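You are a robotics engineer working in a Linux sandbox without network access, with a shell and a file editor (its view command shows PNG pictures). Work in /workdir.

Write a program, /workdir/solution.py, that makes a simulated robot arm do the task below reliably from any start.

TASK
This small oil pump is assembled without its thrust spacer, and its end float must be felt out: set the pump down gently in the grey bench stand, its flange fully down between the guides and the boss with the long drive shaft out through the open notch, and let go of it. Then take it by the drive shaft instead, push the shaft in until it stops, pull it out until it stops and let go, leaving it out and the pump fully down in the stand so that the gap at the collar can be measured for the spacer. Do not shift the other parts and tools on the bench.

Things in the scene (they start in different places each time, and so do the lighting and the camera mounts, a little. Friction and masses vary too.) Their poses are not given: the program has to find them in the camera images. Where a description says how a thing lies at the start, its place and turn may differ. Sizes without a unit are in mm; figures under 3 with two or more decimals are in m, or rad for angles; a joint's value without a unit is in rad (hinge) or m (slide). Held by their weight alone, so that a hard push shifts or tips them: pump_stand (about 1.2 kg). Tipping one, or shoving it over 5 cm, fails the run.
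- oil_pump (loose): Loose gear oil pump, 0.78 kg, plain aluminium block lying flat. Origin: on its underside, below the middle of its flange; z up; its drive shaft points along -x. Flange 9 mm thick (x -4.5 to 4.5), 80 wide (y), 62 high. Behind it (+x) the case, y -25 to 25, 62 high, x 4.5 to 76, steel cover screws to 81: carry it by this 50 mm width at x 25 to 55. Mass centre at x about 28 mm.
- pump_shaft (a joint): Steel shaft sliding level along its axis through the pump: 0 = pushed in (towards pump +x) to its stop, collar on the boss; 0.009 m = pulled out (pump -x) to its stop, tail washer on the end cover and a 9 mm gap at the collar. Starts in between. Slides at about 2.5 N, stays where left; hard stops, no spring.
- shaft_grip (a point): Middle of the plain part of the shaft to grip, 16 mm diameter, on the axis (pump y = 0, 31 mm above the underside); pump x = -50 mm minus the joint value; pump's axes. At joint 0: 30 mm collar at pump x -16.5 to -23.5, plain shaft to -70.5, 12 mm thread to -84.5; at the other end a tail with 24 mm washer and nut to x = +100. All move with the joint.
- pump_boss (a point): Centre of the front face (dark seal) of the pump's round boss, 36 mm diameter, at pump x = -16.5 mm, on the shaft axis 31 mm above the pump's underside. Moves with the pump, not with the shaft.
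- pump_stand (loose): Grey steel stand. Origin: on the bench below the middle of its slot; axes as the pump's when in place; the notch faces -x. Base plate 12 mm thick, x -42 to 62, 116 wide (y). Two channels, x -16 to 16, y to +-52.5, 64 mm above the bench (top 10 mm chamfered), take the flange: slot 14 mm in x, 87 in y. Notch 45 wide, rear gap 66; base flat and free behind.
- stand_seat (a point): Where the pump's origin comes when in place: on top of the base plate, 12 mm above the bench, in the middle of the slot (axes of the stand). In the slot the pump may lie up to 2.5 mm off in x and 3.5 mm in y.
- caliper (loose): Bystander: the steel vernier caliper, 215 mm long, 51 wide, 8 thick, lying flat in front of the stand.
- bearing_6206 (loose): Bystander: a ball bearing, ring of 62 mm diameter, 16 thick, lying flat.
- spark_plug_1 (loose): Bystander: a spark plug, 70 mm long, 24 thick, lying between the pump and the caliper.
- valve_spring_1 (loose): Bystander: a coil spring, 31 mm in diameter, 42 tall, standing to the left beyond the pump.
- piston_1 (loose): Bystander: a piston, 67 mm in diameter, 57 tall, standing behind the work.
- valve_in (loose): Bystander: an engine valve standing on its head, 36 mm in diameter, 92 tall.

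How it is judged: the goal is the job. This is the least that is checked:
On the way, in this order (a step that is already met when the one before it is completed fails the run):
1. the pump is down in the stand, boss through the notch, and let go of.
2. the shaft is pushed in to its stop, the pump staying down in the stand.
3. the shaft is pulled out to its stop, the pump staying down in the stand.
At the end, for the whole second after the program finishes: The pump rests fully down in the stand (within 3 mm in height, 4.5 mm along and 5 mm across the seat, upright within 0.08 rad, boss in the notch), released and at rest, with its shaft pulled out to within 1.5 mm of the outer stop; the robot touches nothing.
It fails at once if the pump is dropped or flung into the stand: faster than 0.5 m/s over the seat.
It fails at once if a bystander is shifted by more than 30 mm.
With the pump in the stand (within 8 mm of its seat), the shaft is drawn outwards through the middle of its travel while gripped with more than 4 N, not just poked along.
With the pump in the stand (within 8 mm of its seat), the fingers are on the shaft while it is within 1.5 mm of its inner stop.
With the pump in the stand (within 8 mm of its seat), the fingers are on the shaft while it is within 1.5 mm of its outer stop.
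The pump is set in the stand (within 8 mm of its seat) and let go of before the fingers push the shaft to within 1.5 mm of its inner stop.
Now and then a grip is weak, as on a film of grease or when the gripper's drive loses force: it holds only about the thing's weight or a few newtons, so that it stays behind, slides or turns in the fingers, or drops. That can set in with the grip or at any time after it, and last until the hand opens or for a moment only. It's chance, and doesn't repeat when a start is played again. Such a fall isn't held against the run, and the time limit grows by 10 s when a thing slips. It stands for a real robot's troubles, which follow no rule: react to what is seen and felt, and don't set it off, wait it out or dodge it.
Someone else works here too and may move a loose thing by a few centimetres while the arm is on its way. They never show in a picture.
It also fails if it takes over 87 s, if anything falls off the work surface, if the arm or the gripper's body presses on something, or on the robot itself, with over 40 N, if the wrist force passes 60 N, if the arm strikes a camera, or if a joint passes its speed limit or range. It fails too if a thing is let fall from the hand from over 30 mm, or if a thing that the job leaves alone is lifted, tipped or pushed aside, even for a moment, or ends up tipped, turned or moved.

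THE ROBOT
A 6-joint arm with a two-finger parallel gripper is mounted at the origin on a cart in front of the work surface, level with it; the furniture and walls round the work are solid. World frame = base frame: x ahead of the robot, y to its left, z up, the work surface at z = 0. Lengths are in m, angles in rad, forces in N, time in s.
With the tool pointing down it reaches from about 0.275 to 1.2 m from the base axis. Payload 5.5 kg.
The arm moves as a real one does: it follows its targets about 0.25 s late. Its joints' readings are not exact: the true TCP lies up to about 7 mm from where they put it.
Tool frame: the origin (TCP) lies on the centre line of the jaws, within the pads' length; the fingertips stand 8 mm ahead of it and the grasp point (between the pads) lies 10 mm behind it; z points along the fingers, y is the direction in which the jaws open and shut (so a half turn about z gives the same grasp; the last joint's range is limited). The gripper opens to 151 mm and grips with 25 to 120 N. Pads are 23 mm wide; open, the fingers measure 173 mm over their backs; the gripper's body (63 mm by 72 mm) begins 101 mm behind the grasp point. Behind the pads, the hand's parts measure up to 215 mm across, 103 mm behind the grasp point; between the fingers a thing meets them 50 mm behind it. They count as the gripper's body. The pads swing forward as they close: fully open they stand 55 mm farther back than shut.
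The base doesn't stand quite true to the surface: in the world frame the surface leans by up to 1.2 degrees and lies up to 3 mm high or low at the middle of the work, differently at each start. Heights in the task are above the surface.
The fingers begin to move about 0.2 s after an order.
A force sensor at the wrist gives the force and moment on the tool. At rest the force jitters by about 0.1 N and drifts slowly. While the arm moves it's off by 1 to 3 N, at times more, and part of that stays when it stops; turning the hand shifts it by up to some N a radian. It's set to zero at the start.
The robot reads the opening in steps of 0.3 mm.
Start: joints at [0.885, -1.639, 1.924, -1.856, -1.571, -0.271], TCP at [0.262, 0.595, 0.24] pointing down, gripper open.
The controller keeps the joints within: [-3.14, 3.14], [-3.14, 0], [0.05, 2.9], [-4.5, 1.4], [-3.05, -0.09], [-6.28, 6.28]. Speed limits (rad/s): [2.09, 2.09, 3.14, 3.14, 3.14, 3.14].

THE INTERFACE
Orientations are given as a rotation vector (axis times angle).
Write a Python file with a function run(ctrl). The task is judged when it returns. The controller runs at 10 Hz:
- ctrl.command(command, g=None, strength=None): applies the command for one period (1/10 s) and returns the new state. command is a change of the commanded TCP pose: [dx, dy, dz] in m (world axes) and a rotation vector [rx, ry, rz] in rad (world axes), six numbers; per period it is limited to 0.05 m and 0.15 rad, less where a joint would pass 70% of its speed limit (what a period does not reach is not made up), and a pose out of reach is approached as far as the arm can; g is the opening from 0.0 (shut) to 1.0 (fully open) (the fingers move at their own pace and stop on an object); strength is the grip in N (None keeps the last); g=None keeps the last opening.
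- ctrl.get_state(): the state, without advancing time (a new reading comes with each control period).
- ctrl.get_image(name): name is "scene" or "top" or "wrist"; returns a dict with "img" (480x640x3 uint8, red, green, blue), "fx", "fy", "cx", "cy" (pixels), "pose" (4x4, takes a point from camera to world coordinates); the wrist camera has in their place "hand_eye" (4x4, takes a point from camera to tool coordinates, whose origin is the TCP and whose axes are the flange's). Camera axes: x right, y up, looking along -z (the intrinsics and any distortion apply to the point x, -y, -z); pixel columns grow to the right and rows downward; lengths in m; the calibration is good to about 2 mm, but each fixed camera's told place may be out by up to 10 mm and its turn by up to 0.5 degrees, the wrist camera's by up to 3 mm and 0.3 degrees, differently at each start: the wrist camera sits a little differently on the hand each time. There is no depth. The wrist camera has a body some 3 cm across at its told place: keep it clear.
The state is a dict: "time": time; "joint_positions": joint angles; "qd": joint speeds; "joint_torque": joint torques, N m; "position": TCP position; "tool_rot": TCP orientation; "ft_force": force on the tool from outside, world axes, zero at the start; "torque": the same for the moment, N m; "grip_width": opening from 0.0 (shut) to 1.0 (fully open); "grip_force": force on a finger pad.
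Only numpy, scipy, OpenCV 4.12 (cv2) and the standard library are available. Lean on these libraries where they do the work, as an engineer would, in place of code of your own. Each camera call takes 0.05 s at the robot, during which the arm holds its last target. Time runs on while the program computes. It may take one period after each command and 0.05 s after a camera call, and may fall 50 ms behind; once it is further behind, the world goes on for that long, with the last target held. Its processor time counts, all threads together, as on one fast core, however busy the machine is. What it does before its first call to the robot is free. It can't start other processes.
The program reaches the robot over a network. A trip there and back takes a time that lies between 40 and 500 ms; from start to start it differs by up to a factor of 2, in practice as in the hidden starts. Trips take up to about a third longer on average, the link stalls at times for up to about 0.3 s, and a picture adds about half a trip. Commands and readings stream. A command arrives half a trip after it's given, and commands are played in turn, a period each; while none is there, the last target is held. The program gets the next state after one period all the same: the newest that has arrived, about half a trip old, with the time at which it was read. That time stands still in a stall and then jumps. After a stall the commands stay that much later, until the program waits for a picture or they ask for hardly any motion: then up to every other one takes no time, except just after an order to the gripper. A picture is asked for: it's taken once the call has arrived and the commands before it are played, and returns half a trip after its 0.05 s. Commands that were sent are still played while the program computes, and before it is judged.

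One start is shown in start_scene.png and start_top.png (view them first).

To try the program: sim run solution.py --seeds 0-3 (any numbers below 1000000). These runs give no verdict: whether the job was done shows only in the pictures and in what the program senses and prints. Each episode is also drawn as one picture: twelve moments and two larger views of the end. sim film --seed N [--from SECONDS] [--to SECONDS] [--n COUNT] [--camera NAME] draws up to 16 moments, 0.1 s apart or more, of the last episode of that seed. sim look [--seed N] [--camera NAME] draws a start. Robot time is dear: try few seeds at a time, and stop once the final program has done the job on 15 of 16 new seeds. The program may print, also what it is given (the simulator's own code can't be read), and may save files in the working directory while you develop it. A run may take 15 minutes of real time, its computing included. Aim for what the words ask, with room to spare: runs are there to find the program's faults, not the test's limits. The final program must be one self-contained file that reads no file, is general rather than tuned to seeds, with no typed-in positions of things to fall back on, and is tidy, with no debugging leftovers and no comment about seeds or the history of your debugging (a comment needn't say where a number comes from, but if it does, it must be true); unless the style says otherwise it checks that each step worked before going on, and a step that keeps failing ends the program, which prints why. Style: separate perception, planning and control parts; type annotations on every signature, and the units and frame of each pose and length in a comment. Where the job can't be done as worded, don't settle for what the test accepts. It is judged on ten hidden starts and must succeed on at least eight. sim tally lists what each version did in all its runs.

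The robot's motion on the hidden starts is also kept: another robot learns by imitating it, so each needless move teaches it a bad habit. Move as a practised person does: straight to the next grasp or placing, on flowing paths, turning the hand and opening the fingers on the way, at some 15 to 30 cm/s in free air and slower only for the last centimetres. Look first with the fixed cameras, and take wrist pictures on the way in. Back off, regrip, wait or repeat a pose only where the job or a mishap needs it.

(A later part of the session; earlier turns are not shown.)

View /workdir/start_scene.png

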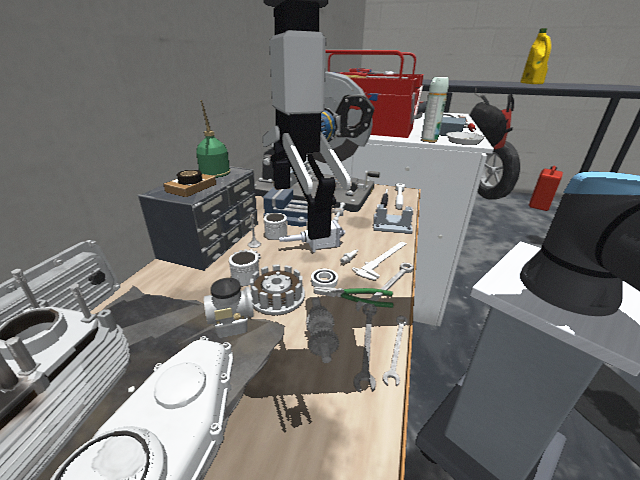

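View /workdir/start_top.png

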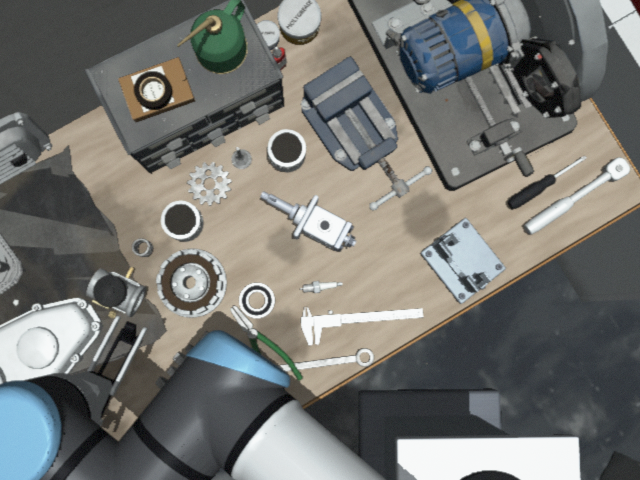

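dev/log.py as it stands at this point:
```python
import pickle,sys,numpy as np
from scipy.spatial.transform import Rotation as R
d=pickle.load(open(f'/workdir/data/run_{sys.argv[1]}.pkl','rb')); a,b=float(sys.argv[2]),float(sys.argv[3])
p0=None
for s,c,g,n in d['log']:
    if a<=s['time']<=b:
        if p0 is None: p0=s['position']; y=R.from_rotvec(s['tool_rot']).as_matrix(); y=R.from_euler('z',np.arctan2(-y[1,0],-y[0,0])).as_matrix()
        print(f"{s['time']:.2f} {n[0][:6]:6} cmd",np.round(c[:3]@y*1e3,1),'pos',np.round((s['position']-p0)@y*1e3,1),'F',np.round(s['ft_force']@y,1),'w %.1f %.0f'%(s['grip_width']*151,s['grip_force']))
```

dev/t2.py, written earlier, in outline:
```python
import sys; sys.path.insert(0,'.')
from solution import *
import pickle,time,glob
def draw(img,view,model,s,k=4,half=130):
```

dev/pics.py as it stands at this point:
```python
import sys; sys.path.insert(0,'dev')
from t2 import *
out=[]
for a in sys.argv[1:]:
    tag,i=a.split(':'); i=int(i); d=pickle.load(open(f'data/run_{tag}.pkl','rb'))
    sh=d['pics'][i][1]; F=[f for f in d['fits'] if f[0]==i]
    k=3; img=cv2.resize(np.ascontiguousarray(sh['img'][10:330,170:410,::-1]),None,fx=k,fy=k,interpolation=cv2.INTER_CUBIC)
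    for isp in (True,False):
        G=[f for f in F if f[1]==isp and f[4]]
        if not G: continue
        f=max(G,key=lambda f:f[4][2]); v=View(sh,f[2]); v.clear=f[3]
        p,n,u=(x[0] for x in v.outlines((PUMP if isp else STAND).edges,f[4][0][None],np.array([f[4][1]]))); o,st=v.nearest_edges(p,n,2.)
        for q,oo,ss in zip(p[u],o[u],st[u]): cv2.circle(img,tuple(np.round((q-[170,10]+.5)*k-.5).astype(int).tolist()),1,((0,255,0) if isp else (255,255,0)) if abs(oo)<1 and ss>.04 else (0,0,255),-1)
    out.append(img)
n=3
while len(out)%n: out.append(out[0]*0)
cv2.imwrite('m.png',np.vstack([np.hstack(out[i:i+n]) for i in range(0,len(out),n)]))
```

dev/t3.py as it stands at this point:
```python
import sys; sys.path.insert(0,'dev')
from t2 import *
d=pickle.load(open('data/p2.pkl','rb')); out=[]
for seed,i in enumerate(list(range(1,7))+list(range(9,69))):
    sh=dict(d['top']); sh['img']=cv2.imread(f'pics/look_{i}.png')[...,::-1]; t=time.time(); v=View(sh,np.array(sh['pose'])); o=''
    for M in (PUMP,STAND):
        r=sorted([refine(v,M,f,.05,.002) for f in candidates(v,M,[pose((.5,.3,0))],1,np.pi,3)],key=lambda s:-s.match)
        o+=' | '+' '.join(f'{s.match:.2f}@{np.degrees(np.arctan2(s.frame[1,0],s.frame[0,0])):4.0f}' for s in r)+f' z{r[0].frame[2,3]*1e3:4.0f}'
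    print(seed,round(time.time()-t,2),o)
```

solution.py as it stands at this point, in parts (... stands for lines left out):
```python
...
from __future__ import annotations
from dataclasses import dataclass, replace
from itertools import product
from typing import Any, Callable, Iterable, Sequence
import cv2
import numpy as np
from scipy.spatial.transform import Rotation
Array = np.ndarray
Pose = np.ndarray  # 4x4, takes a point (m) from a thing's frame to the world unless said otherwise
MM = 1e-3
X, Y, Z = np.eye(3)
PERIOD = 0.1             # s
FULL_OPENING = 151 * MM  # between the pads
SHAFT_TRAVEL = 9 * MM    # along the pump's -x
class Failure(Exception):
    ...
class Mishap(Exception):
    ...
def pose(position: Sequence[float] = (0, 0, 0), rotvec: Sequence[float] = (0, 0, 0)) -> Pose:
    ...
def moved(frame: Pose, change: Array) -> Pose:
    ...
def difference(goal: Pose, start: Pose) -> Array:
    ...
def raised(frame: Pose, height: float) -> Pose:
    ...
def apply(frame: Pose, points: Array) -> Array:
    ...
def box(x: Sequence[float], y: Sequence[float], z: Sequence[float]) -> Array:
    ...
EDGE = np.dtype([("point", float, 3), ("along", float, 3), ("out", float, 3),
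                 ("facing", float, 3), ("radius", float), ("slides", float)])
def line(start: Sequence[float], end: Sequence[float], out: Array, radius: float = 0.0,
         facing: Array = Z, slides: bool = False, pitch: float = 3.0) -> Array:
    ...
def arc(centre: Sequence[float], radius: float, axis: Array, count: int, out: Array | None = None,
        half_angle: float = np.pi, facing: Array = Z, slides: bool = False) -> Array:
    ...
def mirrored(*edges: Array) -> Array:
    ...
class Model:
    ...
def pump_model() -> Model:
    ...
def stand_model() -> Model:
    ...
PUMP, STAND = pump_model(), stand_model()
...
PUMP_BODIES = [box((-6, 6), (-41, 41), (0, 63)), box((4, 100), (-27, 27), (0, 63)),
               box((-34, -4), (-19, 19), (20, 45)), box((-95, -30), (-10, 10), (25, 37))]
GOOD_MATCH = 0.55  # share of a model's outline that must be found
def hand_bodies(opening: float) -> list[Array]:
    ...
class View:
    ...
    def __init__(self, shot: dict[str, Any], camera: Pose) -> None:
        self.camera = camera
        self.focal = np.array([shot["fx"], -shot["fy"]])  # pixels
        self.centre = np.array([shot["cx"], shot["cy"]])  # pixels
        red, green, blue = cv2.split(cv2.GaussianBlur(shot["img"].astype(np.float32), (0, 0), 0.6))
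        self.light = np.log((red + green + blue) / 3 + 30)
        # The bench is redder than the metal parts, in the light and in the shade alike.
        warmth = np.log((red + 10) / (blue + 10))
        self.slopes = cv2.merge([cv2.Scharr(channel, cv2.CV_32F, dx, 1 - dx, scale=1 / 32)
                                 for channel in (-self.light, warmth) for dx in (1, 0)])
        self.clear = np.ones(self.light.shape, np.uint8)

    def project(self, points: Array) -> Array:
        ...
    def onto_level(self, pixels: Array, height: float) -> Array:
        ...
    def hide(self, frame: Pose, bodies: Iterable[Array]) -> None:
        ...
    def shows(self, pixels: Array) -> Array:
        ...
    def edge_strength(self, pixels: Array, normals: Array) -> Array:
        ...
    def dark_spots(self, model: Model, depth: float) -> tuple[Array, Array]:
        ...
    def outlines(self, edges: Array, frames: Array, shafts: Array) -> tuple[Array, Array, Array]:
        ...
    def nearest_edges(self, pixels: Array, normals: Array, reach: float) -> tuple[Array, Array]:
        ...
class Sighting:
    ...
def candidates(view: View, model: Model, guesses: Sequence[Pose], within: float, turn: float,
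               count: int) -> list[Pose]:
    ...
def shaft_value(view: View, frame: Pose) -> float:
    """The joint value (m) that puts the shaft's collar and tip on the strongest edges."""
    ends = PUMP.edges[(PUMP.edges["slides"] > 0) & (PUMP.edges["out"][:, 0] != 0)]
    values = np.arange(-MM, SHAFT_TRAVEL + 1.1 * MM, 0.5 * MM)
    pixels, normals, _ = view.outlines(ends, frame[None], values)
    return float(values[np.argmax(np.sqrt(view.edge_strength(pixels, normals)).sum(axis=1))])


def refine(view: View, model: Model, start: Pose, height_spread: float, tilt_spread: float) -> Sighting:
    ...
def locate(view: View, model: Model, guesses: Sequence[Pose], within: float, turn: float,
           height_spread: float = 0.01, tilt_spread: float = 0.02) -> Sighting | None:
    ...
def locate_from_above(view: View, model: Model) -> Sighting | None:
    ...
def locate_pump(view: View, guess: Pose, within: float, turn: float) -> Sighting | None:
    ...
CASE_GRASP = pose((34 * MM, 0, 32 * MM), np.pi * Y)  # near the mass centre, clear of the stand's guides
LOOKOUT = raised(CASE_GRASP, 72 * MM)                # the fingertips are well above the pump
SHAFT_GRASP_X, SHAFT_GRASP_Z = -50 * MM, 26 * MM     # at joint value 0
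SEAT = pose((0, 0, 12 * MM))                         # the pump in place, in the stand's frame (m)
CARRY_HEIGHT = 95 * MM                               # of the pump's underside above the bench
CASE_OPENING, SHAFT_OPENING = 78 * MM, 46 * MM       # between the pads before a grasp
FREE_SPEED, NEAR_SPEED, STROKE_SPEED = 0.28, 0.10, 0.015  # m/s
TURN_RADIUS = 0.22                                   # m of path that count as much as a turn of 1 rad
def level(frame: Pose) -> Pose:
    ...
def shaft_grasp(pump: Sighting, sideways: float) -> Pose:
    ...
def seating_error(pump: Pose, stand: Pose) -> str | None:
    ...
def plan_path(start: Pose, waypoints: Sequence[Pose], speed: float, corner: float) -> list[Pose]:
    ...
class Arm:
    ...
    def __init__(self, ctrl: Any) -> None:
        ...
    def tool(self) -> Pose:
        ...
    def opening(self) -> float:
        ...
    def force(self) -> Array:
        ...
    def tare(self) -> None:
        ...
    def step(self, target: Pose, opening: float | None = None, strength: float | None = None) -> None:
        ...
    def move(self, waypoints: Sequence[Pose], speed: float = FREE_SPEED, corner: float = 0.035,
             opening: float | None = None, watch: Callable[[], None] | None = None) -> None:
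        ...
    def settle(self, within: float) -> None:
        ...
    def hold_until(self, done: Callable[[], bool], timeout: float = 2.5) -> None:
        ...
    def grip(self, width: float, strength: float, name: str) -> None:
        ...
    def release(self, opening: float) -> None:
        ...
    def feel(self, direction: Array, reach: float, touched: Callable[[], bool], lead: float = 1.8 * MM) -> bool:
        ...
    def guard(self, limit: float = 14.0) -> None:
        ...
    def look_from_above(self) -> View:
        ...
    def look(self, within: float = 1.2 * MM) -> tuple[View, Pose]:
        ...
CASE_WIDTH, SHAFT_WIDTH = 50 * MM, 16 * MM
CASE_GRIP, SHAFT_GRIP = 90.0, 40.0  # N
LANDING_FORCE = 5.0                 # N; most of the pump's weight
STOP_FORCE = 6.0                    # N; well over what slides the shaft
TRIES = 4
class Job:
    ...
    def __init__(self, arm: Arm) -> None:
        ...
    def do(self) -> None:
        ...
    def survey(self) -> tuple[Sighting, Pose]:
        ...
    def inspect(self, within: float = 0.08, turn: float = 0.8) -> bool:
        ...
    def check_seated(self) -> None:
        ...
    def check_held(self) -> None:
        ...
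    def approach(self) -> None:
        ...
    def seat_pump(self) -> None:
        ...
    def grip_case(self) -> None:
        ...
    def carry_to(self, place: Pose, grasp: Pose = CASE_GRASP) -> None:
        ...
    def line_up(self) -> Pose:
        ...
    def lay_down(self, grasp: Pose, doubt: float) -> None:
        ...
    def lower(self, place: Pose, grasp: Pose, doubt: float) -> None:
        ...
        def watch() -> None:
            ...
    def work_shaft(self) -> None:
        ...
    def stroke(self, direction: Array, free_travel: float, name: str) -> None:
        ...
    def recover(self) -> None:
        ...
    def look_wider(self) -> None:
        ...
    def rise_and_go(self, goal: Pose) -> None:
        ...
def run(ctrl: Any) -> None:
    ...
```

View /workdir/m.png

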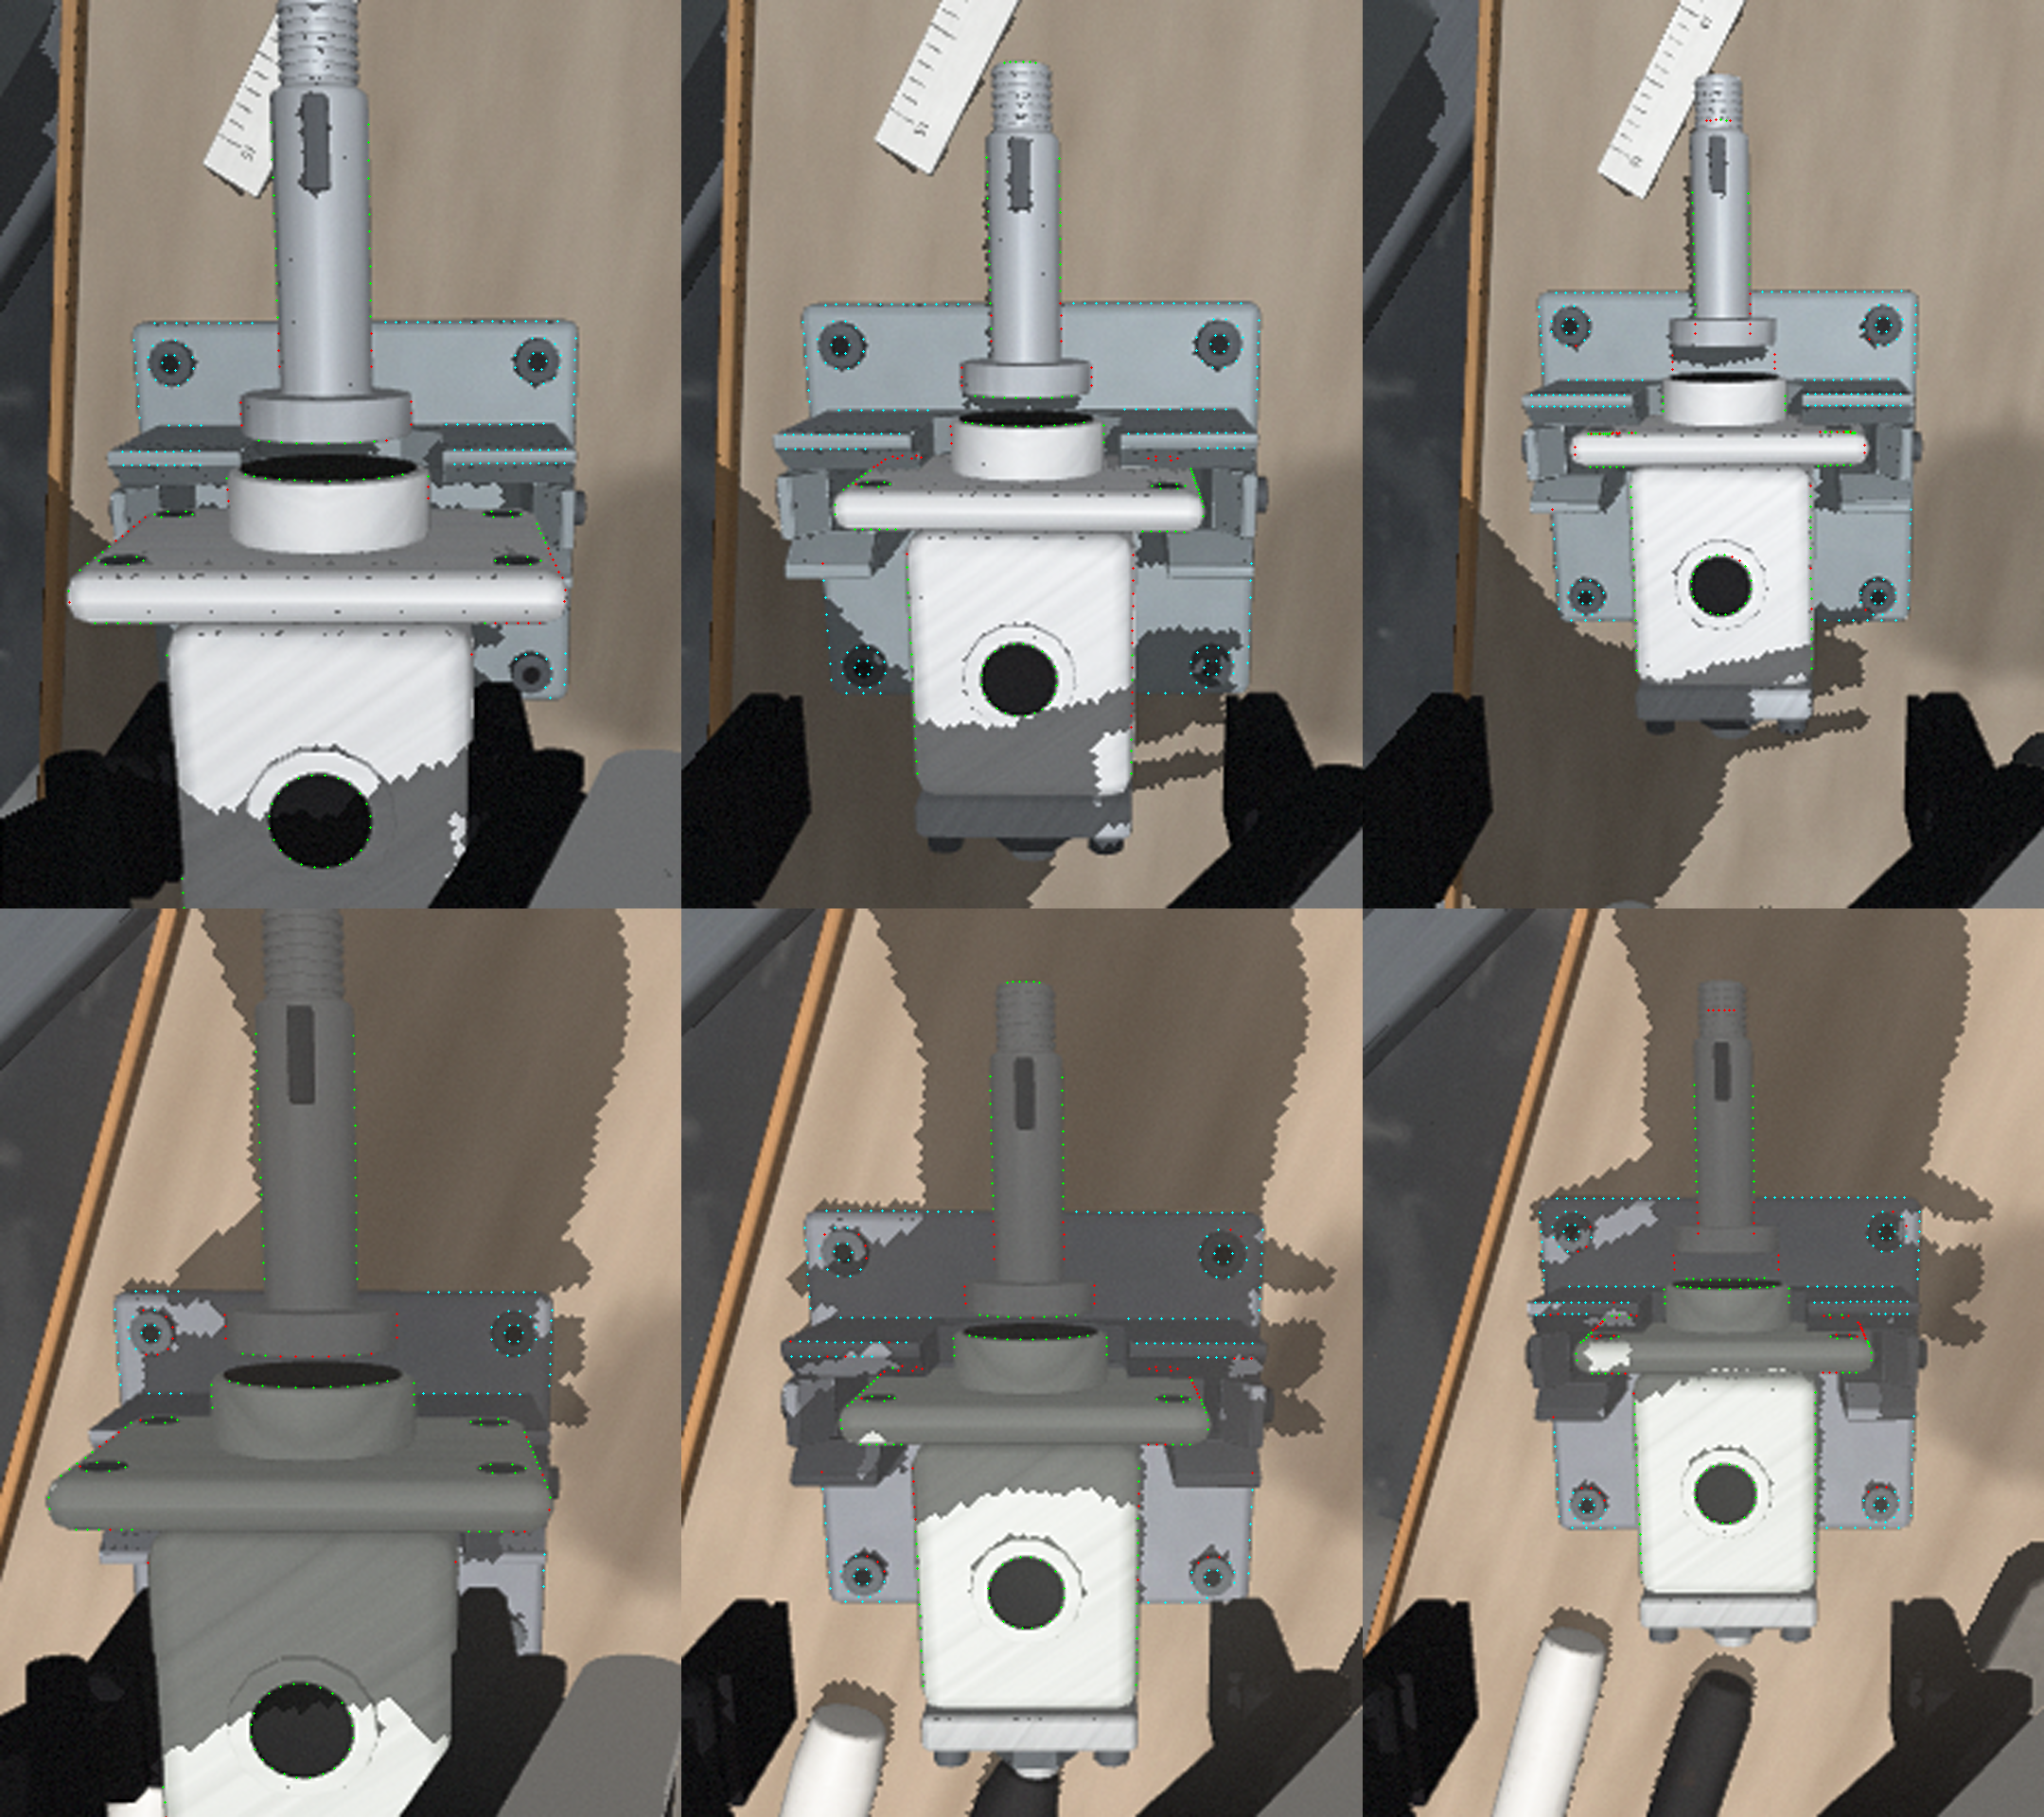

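```bash
cd /workdir; python3 dev/log.py 24518 20.5 31 | awk 'NR%3==0'; python3 - <<'E'
s=open('solution.py').read()
a=s.index("        red, green, blue = cv2.split"); b=s.index("        self.slopes =")
s=s[:a]+'''        red, green, blue = cv2.split(shot["img"].astype(np.float32))
        self.light = cv2.GaussianBlur(np.log((red + green + blue) / 3 + 30), (0, 0), 0.6)
        # The bench is redder than the metal parts, in the light and in the shade alike.
        warmth = cv2.GaussianBlur(np.log((red + 10) / (blue + 10)), (0, 0), 0.6)
'''+s[b:]
s=s.replace("np.sqrt(view.edge_strength(pixels, normals)).sum(axis=1)","np.tanh(view.edge_strength(pixels, normals) / 0.08).sum(axis=1)")
open('solution.py','w').write(s)
E
cat > dev/shape2.py <<'E'
import sys; sys.path.insert(0,'dev')
from t2 import *
from scipy.optimize import least_squares
import inspect
def pump(px=36.6,pz=65.8,pr=8.4,rc=4.,rf=3.6,hy=32.7,hz=9.2,hr=3.7,sr=16.,sx=-16.7,cx=-16.5,tx=-85.3,k0=-68.5,k1=-54.5,ky=2.2,kz=40.,sh=-70.5):
    port=(px,0,pz)
    return np.concatenate([arc(port,pr,Z,24),arc((sx,0,31),sr,X,12,half_angle=1.1,facing=-X),
      arc((cx,0,31),15,X,5,out=X,half_angle=.8,facing=-X,slides=True),arc((tx,0,31),5.5,X,6,out=-X,half_angle=.8,slides=True),
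      line((k0,-1,kz),(k0,1,kz),X,slides=True,pitch=1),line((k1,-1,kz),(k1,1,kz),-X,slides=True,pitch=1),
      mirrored(line((10,25-rc,62-rc),(62,25-rc,62-rc),Y,rc),line((4.5-rf,27,62-rf),(4.5-rf,36,62-rf),X,rf,pitch=2),
        line((rf-4.5,40-rf,8),(rf-4.5,40-rf,56),Y,rf,-X,pitch=5),line((-1,40-rf,62-rf),(1,40-rf,62-rf),Y,rf),
        arc((-4.5,hy,hz),hr,X,6,facing=-X),arc((-4.5,hy,62-hz),hr,X,6,facing=-X),line((-11,0,31),(-15,0,31),Y,18),
        line((-18,0,31),(-22,0,31),Y,15,slides=True),line((-28,0,31),(-67,0,31),Y,8,slides=True),line((-66,ky,kz),(-57,ky,kz),-Y,slides=True))])
def stand(bx=-32.4,bx2=53.1,by=47.8,bz=14.8,br=6.,so=2.3,wt=-16.,wt2=-12.9,sz=14.8):
    sides=[((-40,2),(-40,54),-X,3),((60,2),(60,54),X,5),((-38,56),(-18,56),Y,3),((25,56),(58,56),Y,5)]
    return mirrored(*(line((*a,z),(*b,z),o,2,sg*o,pitch=p) for a,b,o,p in sides for z,sg in ((2,1),(10,-1))),
      *(arc((x,by,z),r,Z,c) for x in (bx,bx2) for r,c,z in ((br,12,bz),(so,6,sz))),line((-16,24,12),(-16,50,12),X,facing=-X),
      line((wt,25,64),(wt,50,64),-X,facing=-X,pitch=2),line((wt2,25,64),(wt2,50,64),X,pitch=2))
def load(tag,i,isp):
    d=pickle.load(open(f'data/run_{tag}.pkl','rb')); f=[f for f in d['fits'] if f[0]==i and f[1]==isp and f[4]][0]
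    v=View(d['pics'][i][1],f[2]); v.clear=f[3]; return v,f[4][0],f[4][1]
obs=[];U=[]  # obs: view,is pump,function of unknown block
def add(n): U.append(n); return sum(U)-n
for tag,free,seated,out in (('56224',(1,2,6),(3,),(4,8,9)),('24518',(1,2),(3,),(4,6,7,9))):
    for i in free:
        v,f,j=load(tag,i,True); o=add(7); obs.append((v,True,lambda u,f=f,j=j,o=o:(moved(f,u[o:o+6]),j+u[o+6]),f'{tag}:{i}'))
    for i in seated+out:
        vs,fs,_=load(tag,i,False); v,f,j=load(tag,i,True); o=add(10); e=difference(np.linalg.inv(fs@SEAT)@f,pose())
        if i in out: j=.009
        if i in (4,7,9): e[0]=-.0025
        obs.append((vs,False,lambda u,fs=fs,o=o:(moved(fs,u[o:o+6]),0),f'{tag}:{i}s'))
        obs.append((v,True,lambda u,fs=fs,o=o,e=e,j=j,fix=i in out,w=i in (4,7,9):(moved(fs,u[o:o+6])@SEAT@pose((e[0]+u[o+6]*(not w),e[1]+u[o+7],0),(0,0,e[5]+u[o+8])),j+u[o+9]*(not fix)),f'{tag}:{i}'))
d=pickle.load(open('data/p2.pkl','rb')); o=add(7)
for i in (2,3,4):
    im,s=d['pics'][i]; T=pose(s['position'],s['tool_rot']); v=View(im,T@np.array(im['hand_eye'])); v.hide(T,hand_bodies(s['grip_width']*.151)); o=add(7)
    obs.append((v,True,lambda u,o=o:(moved(pose((.5167,.3204,.0045),(0.011,0,0))@pose(rotvec=(0,0,np.radians(-98.39))),u[o:o+6]),.0061+u[o+6]),f'p2:{i}'))
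P0={k:v.default for k,v in inspect.signature(pump).parameters.items()}; S0={k:v.default for k,v in inspect.signature(stand).parameters.items()}
n=len(P0); m=n+len(S0); x0=np.r_[list(P0.values()),list(S0.values()),np.zeros(sum(U))]; x=x0.copy()
def pix(x):
    E={True:pump(*x[:n]),False:stand(*x[n:m])}; u=x[m:]*1e-3; R=[]
    for v,isp,fn,_ in obs:
        f,j=fn(u); R.append([a[0] for a in v.outlines(E[isp],f[None],np.array([j]))])
    return R
for reach in (3,3,2,2,1.5):
    T=[]
    for (v,*_),(p,nn,u) in zip(obs,pix(x)):
        o,st=v.nearest_edges(p,nn,reach); T.append((p+o[:,None]*nn,nn,np.clip(st/.08,0,1)*u))
    res=lambda x:np.r_[np.concatenate([w*np.sum((p[0]-t)*nn,1) for p,(t,nn,w) in zip(pix(x),T)]),.3*(x-x0)[:m],1e-2*x[m:]]
    r0=res(x); J=np.stack([(res(x+.01*e)-r0)/.01 for e in np.eye(len(x))],1); w=np.ones(len(r0))
    for _ in range(8):
        dx=np.linalg.lstsq(J*w[:,None],-r0*w,rcond=None)[0]; w=1/np.hypot(1,(r0+J@dx)/(.3*reach)); w[-len(x):]=1
    x+=dx
print({k:round(float(v),2) for k,v in zip(list(P0)+list(S0),x)})
for (v,isp,fn,name) in obs:
    f,j=fn(x[m:]*1e-3); print(name,show(Sighting(f,j,0)))
E
OMP_NUM_THREADS=4 python3 dev/shape2.py
```

```text
20.83 hold_u cmd [0. 0. 0.] pos [ 0.   0.  -0.2] F [0.2 0.3 0. ] w 31.6 0
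21.16 move   cmd [ 0.5 -0.  -0. ] pos [ 0.1  0.1 -0.1] F [-2.1 -0.1  5.5] w 13.1 42
21.46 move   cmd [ 1.1 -0.  -0. ] pos [ 0.1  0.1 -0.1] F [-2.4 -0.1  5.7] w 13.1 42
21.73 move   cmd [ 0.2 -0.  -0. ] pos [ 0.8  0.1 -0.1] F [-2.3 -0.5  6.2] w 13.1 42
22.03 feel   cmd [0. 0. 0.] pos [ 3.3  0.1 -0.1] F [-2.7 -0.2  5.6] w 13.1 42
22.29 feel   cmd [ 0.5 -0.  -0. ] pos [ 4.7  0.1 -0.1] F [-2.5 -0.3  6.3] w 13.1 42
22.65 feel   cmd [ 0. -0. -0.] pos [ 5.2  0.2 -0.1] F [-3.1  0.2  6.5] w 13.1 42
22.97 feel   cmd [ 0.3 -0.  -0. ] pos [ 6.1  0.2 -0.1] F [-3.   1.   6.6] w 13.1 42
23.22 feel   cmd [ 0.1 -0.  -0. ] pos [ 6.6  0.2 -0.2] F [-6.2  1.5  9. ] w 13.1 42
23.51 move   cmd [-0.1  0.   0. ] pos [ 7.4  0.2 -0.2] F [-6.6  0.9  9.5] w 13.1 42
23.87 move   cmd [-1.  0.  0.] pos [ 8.   0.2 -0.2] F [-5.8  1.   8.8] w 13.1 42
24.17 move   cmd [-1.4  0.   0. ] pos [ 7.8  0.2 -0. ] F [1.6 1.2 2.5] w 13.1 41
24.37 move   cmd [-0.7  0.   0. ] pos [6.5 0.2 0. ] F [1.8 0.8 2.2] w 13.1 41
24.77 feel   cmd [0. 0. 0.] pos [1.7 0.2 0.1] F [2.8 1.3 1.6] w 13.1 41
25.05 feel   cmd [0. 0. 0.] pos [-0.8  0.2  0.1] F [2.5 1.1 1.7] w 13.1 41
25.32 feel   cmd [-0.2  0.   0. ] pos [-1.5  0.2  0.2] F [2.6 1.5 1.9] w 13.1 41
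25.65 feel   cmd [-0.  0.  0.] pos [-1.8  0.2  0.2] F [2.5 1.4 1.6] w 13.1 41
25.97 feel   cmd [-0.4  0.   0. ] pos [-2.6  0.2  0.2] F [2.5 1.6 1.7] w 13.1 41
26.27 feel   cmd [-0.1  0.   0. ] pos [-3.   0.2  0.1] F [2.7 1.4 1.4] w 13.1 41
26.47 feel   cmd [-0.2  0.   0. ] pos [-3.3  0.2  0.1] F [2.5 1.4 1.2] w 13.1 41
26.80 feel   cmd [-0.4  0.   0. ] pos [-4.   0.2  0.2] F [2.6 1.  1.6] w 13.1 41
27.16 feel   cmd [-0.1  0.   0. ] pos [-4.5  0.2  0.2] F [2.8 1.3 1.3] w 13.1 41
27.46 feel   cmd [-0.1  0.   0. ] pos [-5.   0.2  0.2] F [2.5 1.1 1. ] w 13.1 41
27.71 feel   cmd [-0.2  0.   0. ] pos [-5.6  0.2  0.2] F [2.6 1.2 1.3] w 13.1 41
28.05 feel   cmd [-0.2  0.   0. ] pos [-6.1  0.2  0.2] F [3.5 1.3 1.3] w 13.1 41
28.31 feel   cmd [-0.2  0.   0. ] pos [-6.5  0.2  0.3] F [4.5 1.  0.2] w 13.1 41
28.67 feel   cmd [-0.3  0.   0. ] pos [-7.1  0.2  0.3] F [4.6 0.6 0. ] w 13.1 41
28.87 feel   cmd [-0.1  0.   0. ] pos [-7.4  0.2  0.3] F [4.6 0.8 0.1] w 13.1 41
29.27 feel   cmd [-0.3  0.   0. ] pos [-8.1  0.1  0.3] F [ 4.5  0.9 -0.1] w 13.1 41
29.57 feel   cmd [-0.1  0.   0. ] pos [-8.4  0.1  0.3] F [4.6 1.  0.1] w 13.1 41
29.84 feel   cmd [-0.2  0.   0. ] pos [-8.9  0.1  0.3] F [4.6 0.8 0. ] w 13.1 41
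30.14 feel   cmd [-0.2  0.   0. ] pos [-9.4  0.1  0.3] F [4.3 0.6 0.1] w 13.1 41
30.45 feel   cmd [-0.2  0.   0. ] pos [-9.9  0.1  0.3] F [ 4.3  1.1 -0.1] w 13.1 41
30.77 releas cmd [0. 0. 0.] pos [-10.4   0.1   0.3] F [ 3.9  1.  -0.2] w 13.1 41
{'px': 36.93, 'pz': 63.99, 'pr': 8.44, 'rc': 6.67, 'rf': 4.3, 'hy': 32.32, 'hz': 9.27, 'hr': 3.92, 'sr': 15.24, 'sx': -16.29, 'cx': -16.76, 'tx': -85.07, 'k0': -70.08, 'k1': -55.7, 'ky': 2.17, 'kz': 38.66, 'sh': -70.5, 'bx': -32.12, 'bx2': 52.52, 'by': 47.41, 'bz': 14.11, 'br': 6.06, 'so': 2.34, 'wt': -15.79, 'wt2': -13.01, 'sz': 17.25}
56224:1 [516.6 320.8   7.6] yaw -98.42 n [-0.12 -0.66] j 5.70 m 0.00
56224:2 [448.1  79.1  95.2] yaw -52.93 n [-0.14  0.24] j 3.14 m 0.00
56224:6 [516.  320.3   4.3] yaw -98.26 n [-0.26 -0.83] j 8.92 m 0.00
56224:3s [448.8  74.8   2.3] yaw -52.43 n [-0.5  -0.48] j 0.00 m 0.00
56224:3 [449.4  75.9  14.4] yaw -52.93 n [-0.5  -0.48] j 5.81 m 0.00
56224:4s [445.7  78.3   2. ] yaw -52.76 n [-0.52 -0.42] j 0.00 m 0.00
56224:4 [444.8  80.8  14. ] yaw -52.65 n [-0.52 -0.42] j 9.00 m 0.00
56224:8s [446.3  78.2   2.2] yaw -52.86 n [-0.46 -0.45] j 0.00 m 0.00
56224:8 [446.6  78.6  14.2] yaw -52.79 n [-0.46 -0.45] j 9.00 m 0.00
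56224:9s [443.3  81.4   2.2] yaw -52.63 n [-0.6  -0.56] j 0.00 m 0.00
56224:9 [442.   83.6  14.2] yaw -52.41 n [-0.6  -0.56] j 9.00 m 0.00
24518:1 [515.2 297.6   2.2] yaw 45.76 n [ 0.93 -0.27] j 4.84 m 0.00
24518:2 [464.3  37.9  96.8] yaw -39.64 n [-0.25  0.39] j 4.61 m 0.00
24518:3s [476.1  21.    2.4] yaw -39.63 n [0.66 0.34] j 0.00 m 0.00
24518:3 [476.8  20.8  14.4] yaw -39.63 n [0.66 0.34] j 4.56 m 0.00
24518:4s [472.4  23.8   2.5] yaw -39.48 n [0.66 0.25] j 0.00 m 0.00
24518:4 [470.6  25.5  14.5] yaw -39.53 n [0.66 0.25] j 9.00 m 0.00
24518:6s [472.8  23.5   2.3] yaw -39.67 n [0.61 0.33] j 0.00 m 0.00
24518:6 [473.   22.7  14.3] yaw -39.71 n [0.61 0.33] j 9.00 m 0.00
24518:7s [469.1  26.4   2.4] yaw -39.48 n [0.6  0.31] j 0.00 m 0.00
24518:7 [466.7  27.3  14.4] yaw -39.54 n [0.6  0.31] j 9.00 m 0.00
24518:9s [469.3  26.3   2.5] yaw -39.72 n [0.87 0.39] j 0.00 m 0.00
24518:9 [467.3  27.6  14.5] yaw -39.74 n [0.87 0.39] j 9.00 m 0.00
p2:2 [516.7 321.4   6. ] yaw -98.50 n [-0.23 -0.84] j 5.74 m 0.00
p2:3 [516.8 320.7   6.4] yaw -98.41 n [-0.11 -0.68] j 5.74 m 0.00
p2:4 [517.1 320.5   7. ] yaw -98.43 n [ 0.07 -0.31] j 5.72 m 0.00
```

```bash
cd /workdir; cat > dev/two.py <<'E'
import solution, numpy as np, cv2
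def es(self,pixels,normals):
    s=cv2.remap(self.slopes,np.float32(pixels),None,cv2.INTER_LINEAR)
    d=s[...,0]*normals[...,0]+s[...,1]*normals[...,1]; r=s[...,2]*normals[...,0]+s[...,3]*normals[...,1]
    return np.abs(d)+2*np.maximum(r,0)
solution.View.edge_strength=es
E
sed 's/^import inspect/import inspect, two/; s/for reach in (3,3,2,2,1.5)/for reach in (2,2,1.5,1.5,1.5)/; s/k0=-68.5,k1=-54.5/k0=-70.,k1=-55.7/;s/kz=40./kz=39./' dev/shape2.py > dev/shape3.py; python3 dev/shape3.py
```

```text
{'px': 36.67, 'pz': 63.94, 'pr': 8.4, 'rc': 6.69, 'rf': 4.68, 'hy': 32.19, 'hz': 9.44, 'hr': 3.88, 'sr': 15.34, 'sx': -16.28, 'cx': -16.7, 'tx': -84.62, 'k0': -69.77, 'k1': -55.44, 'ky': 2.17, 'kz': 38.12, 'sh': -70.5, 'bx': -32.0, 'bx2': 52.21, 'by': 47.16, 'bz': 14.44, 'br': 6.02, 'so': 2.33, 'wt': -15.81, 'wt2': -13.05, 'sz': 17.53}
56224:1 [516.8 321.2   8.8] yaw -98.42 n [-0.24 -0.89] j 5.70 m 0.00
56224:2 [447.9  79.4  96.3] yaw -52.95 n [-0.03  0.22] j 3.11 m 0.00
56224:6 [516.1 320.7   5.3] yaw -98.22 n [-0.41 -1.24] j 8.99 m 0.00
56224:3s [448.7  75.1   3.6] yaw -52.47 n [-0.25 -0.52] j 0.00 m 0.00
56224:3 [449.1  76.   15.6] yaw -52.97 n [-0.25 -0.52] j 5.79 m 0.00
56224:4s [445.5  78.5   3.9] yaw -52.81 n [-0.19 -0.32] j 0.00 m 0.00
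56224:4 [444.5  80.8  15.9] yaw -52.65 n [-0.19 -0.32] j 9.00 m 0.00
56224:8s [446.2  78.5   3.6] yaw -52.89 n [-0.27 -0.56] j 0.00 m 0.00
56224:8 [446.3  78.8  15.6] yaw -52.81 n [-0.27 -0.56] j 9.00 m 0.00
56224:9s [443.2  81.6   4. ] yaw -52.66 n [-0.21 -0.36] j 0.00 m 0.00
56224:9 [441.7  83.6  16. ] yaw -52.44 n [-0.21 -0.36] j 9.00 m 0.00
24518:1 [514.9 297.5   3.7] yaw 45.86 n [ 1.03 -0.22] j 4.82 m 0.00
24518:2 [464.1  38.   98. ] yaw -39.70 n [-0.18  0.53] j 4.63 m 0.00
24518:3s [476.1  21.2   3.7] yaw -39.61 n [0.47 0.11] j 0.00 m 0.00
24518:3 [476.9  21.2  15.7] yaw -39.46 n [0.47 0.11] j 2.78 m 0.00
24518:4s [472.4  24.    4.2] yaw -39.53 n [0.69 0.27] j 0.00 m 0.00
24518:4 [470.6  25.7  16.2] yaw -39.53 n [0.69 0.27] j 9.00 m 0.00
24518:6s [472.8  23.7   3.7] yaw -39.67 n [0.54 0.18] j 0.00 m 0.00
24518:6 [473.   23.   15.7] yaw -39.61 n [0.54 0.18] j 9.00 m 0.00
24518:7s [469.1  26.6   4.2] yaw -39.48 n [0.6  0.32] j 0.00 m 0.00
24518:7 [466.6  27.4  16.2] yaw -39.55 n [0.6  0.32] j 9.00 m 0.00
24518:9s [469.3  26.4   3.6] yaw -39.71 n [0.81 0.32] j 0.00 m 0.00
24518:9 [467.1  27.5  15.7] yaw -40.04 n [0.81 0.32] j 9.00 m 0.00
p2:2 [516.8 321.7   7.1] yaw -98.48 n [-0.3  -1.07] j 5.81 m 0.00
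p2:3 [516.8 321.    7.5] yaw -98.44 n [-0.1  -0.91] j 5.77 m 0.00
p2:4 [517.2 320.8   7.9] yaw -98.41 n [ 0.07 -0.43] j 5.74 m 0.00
```

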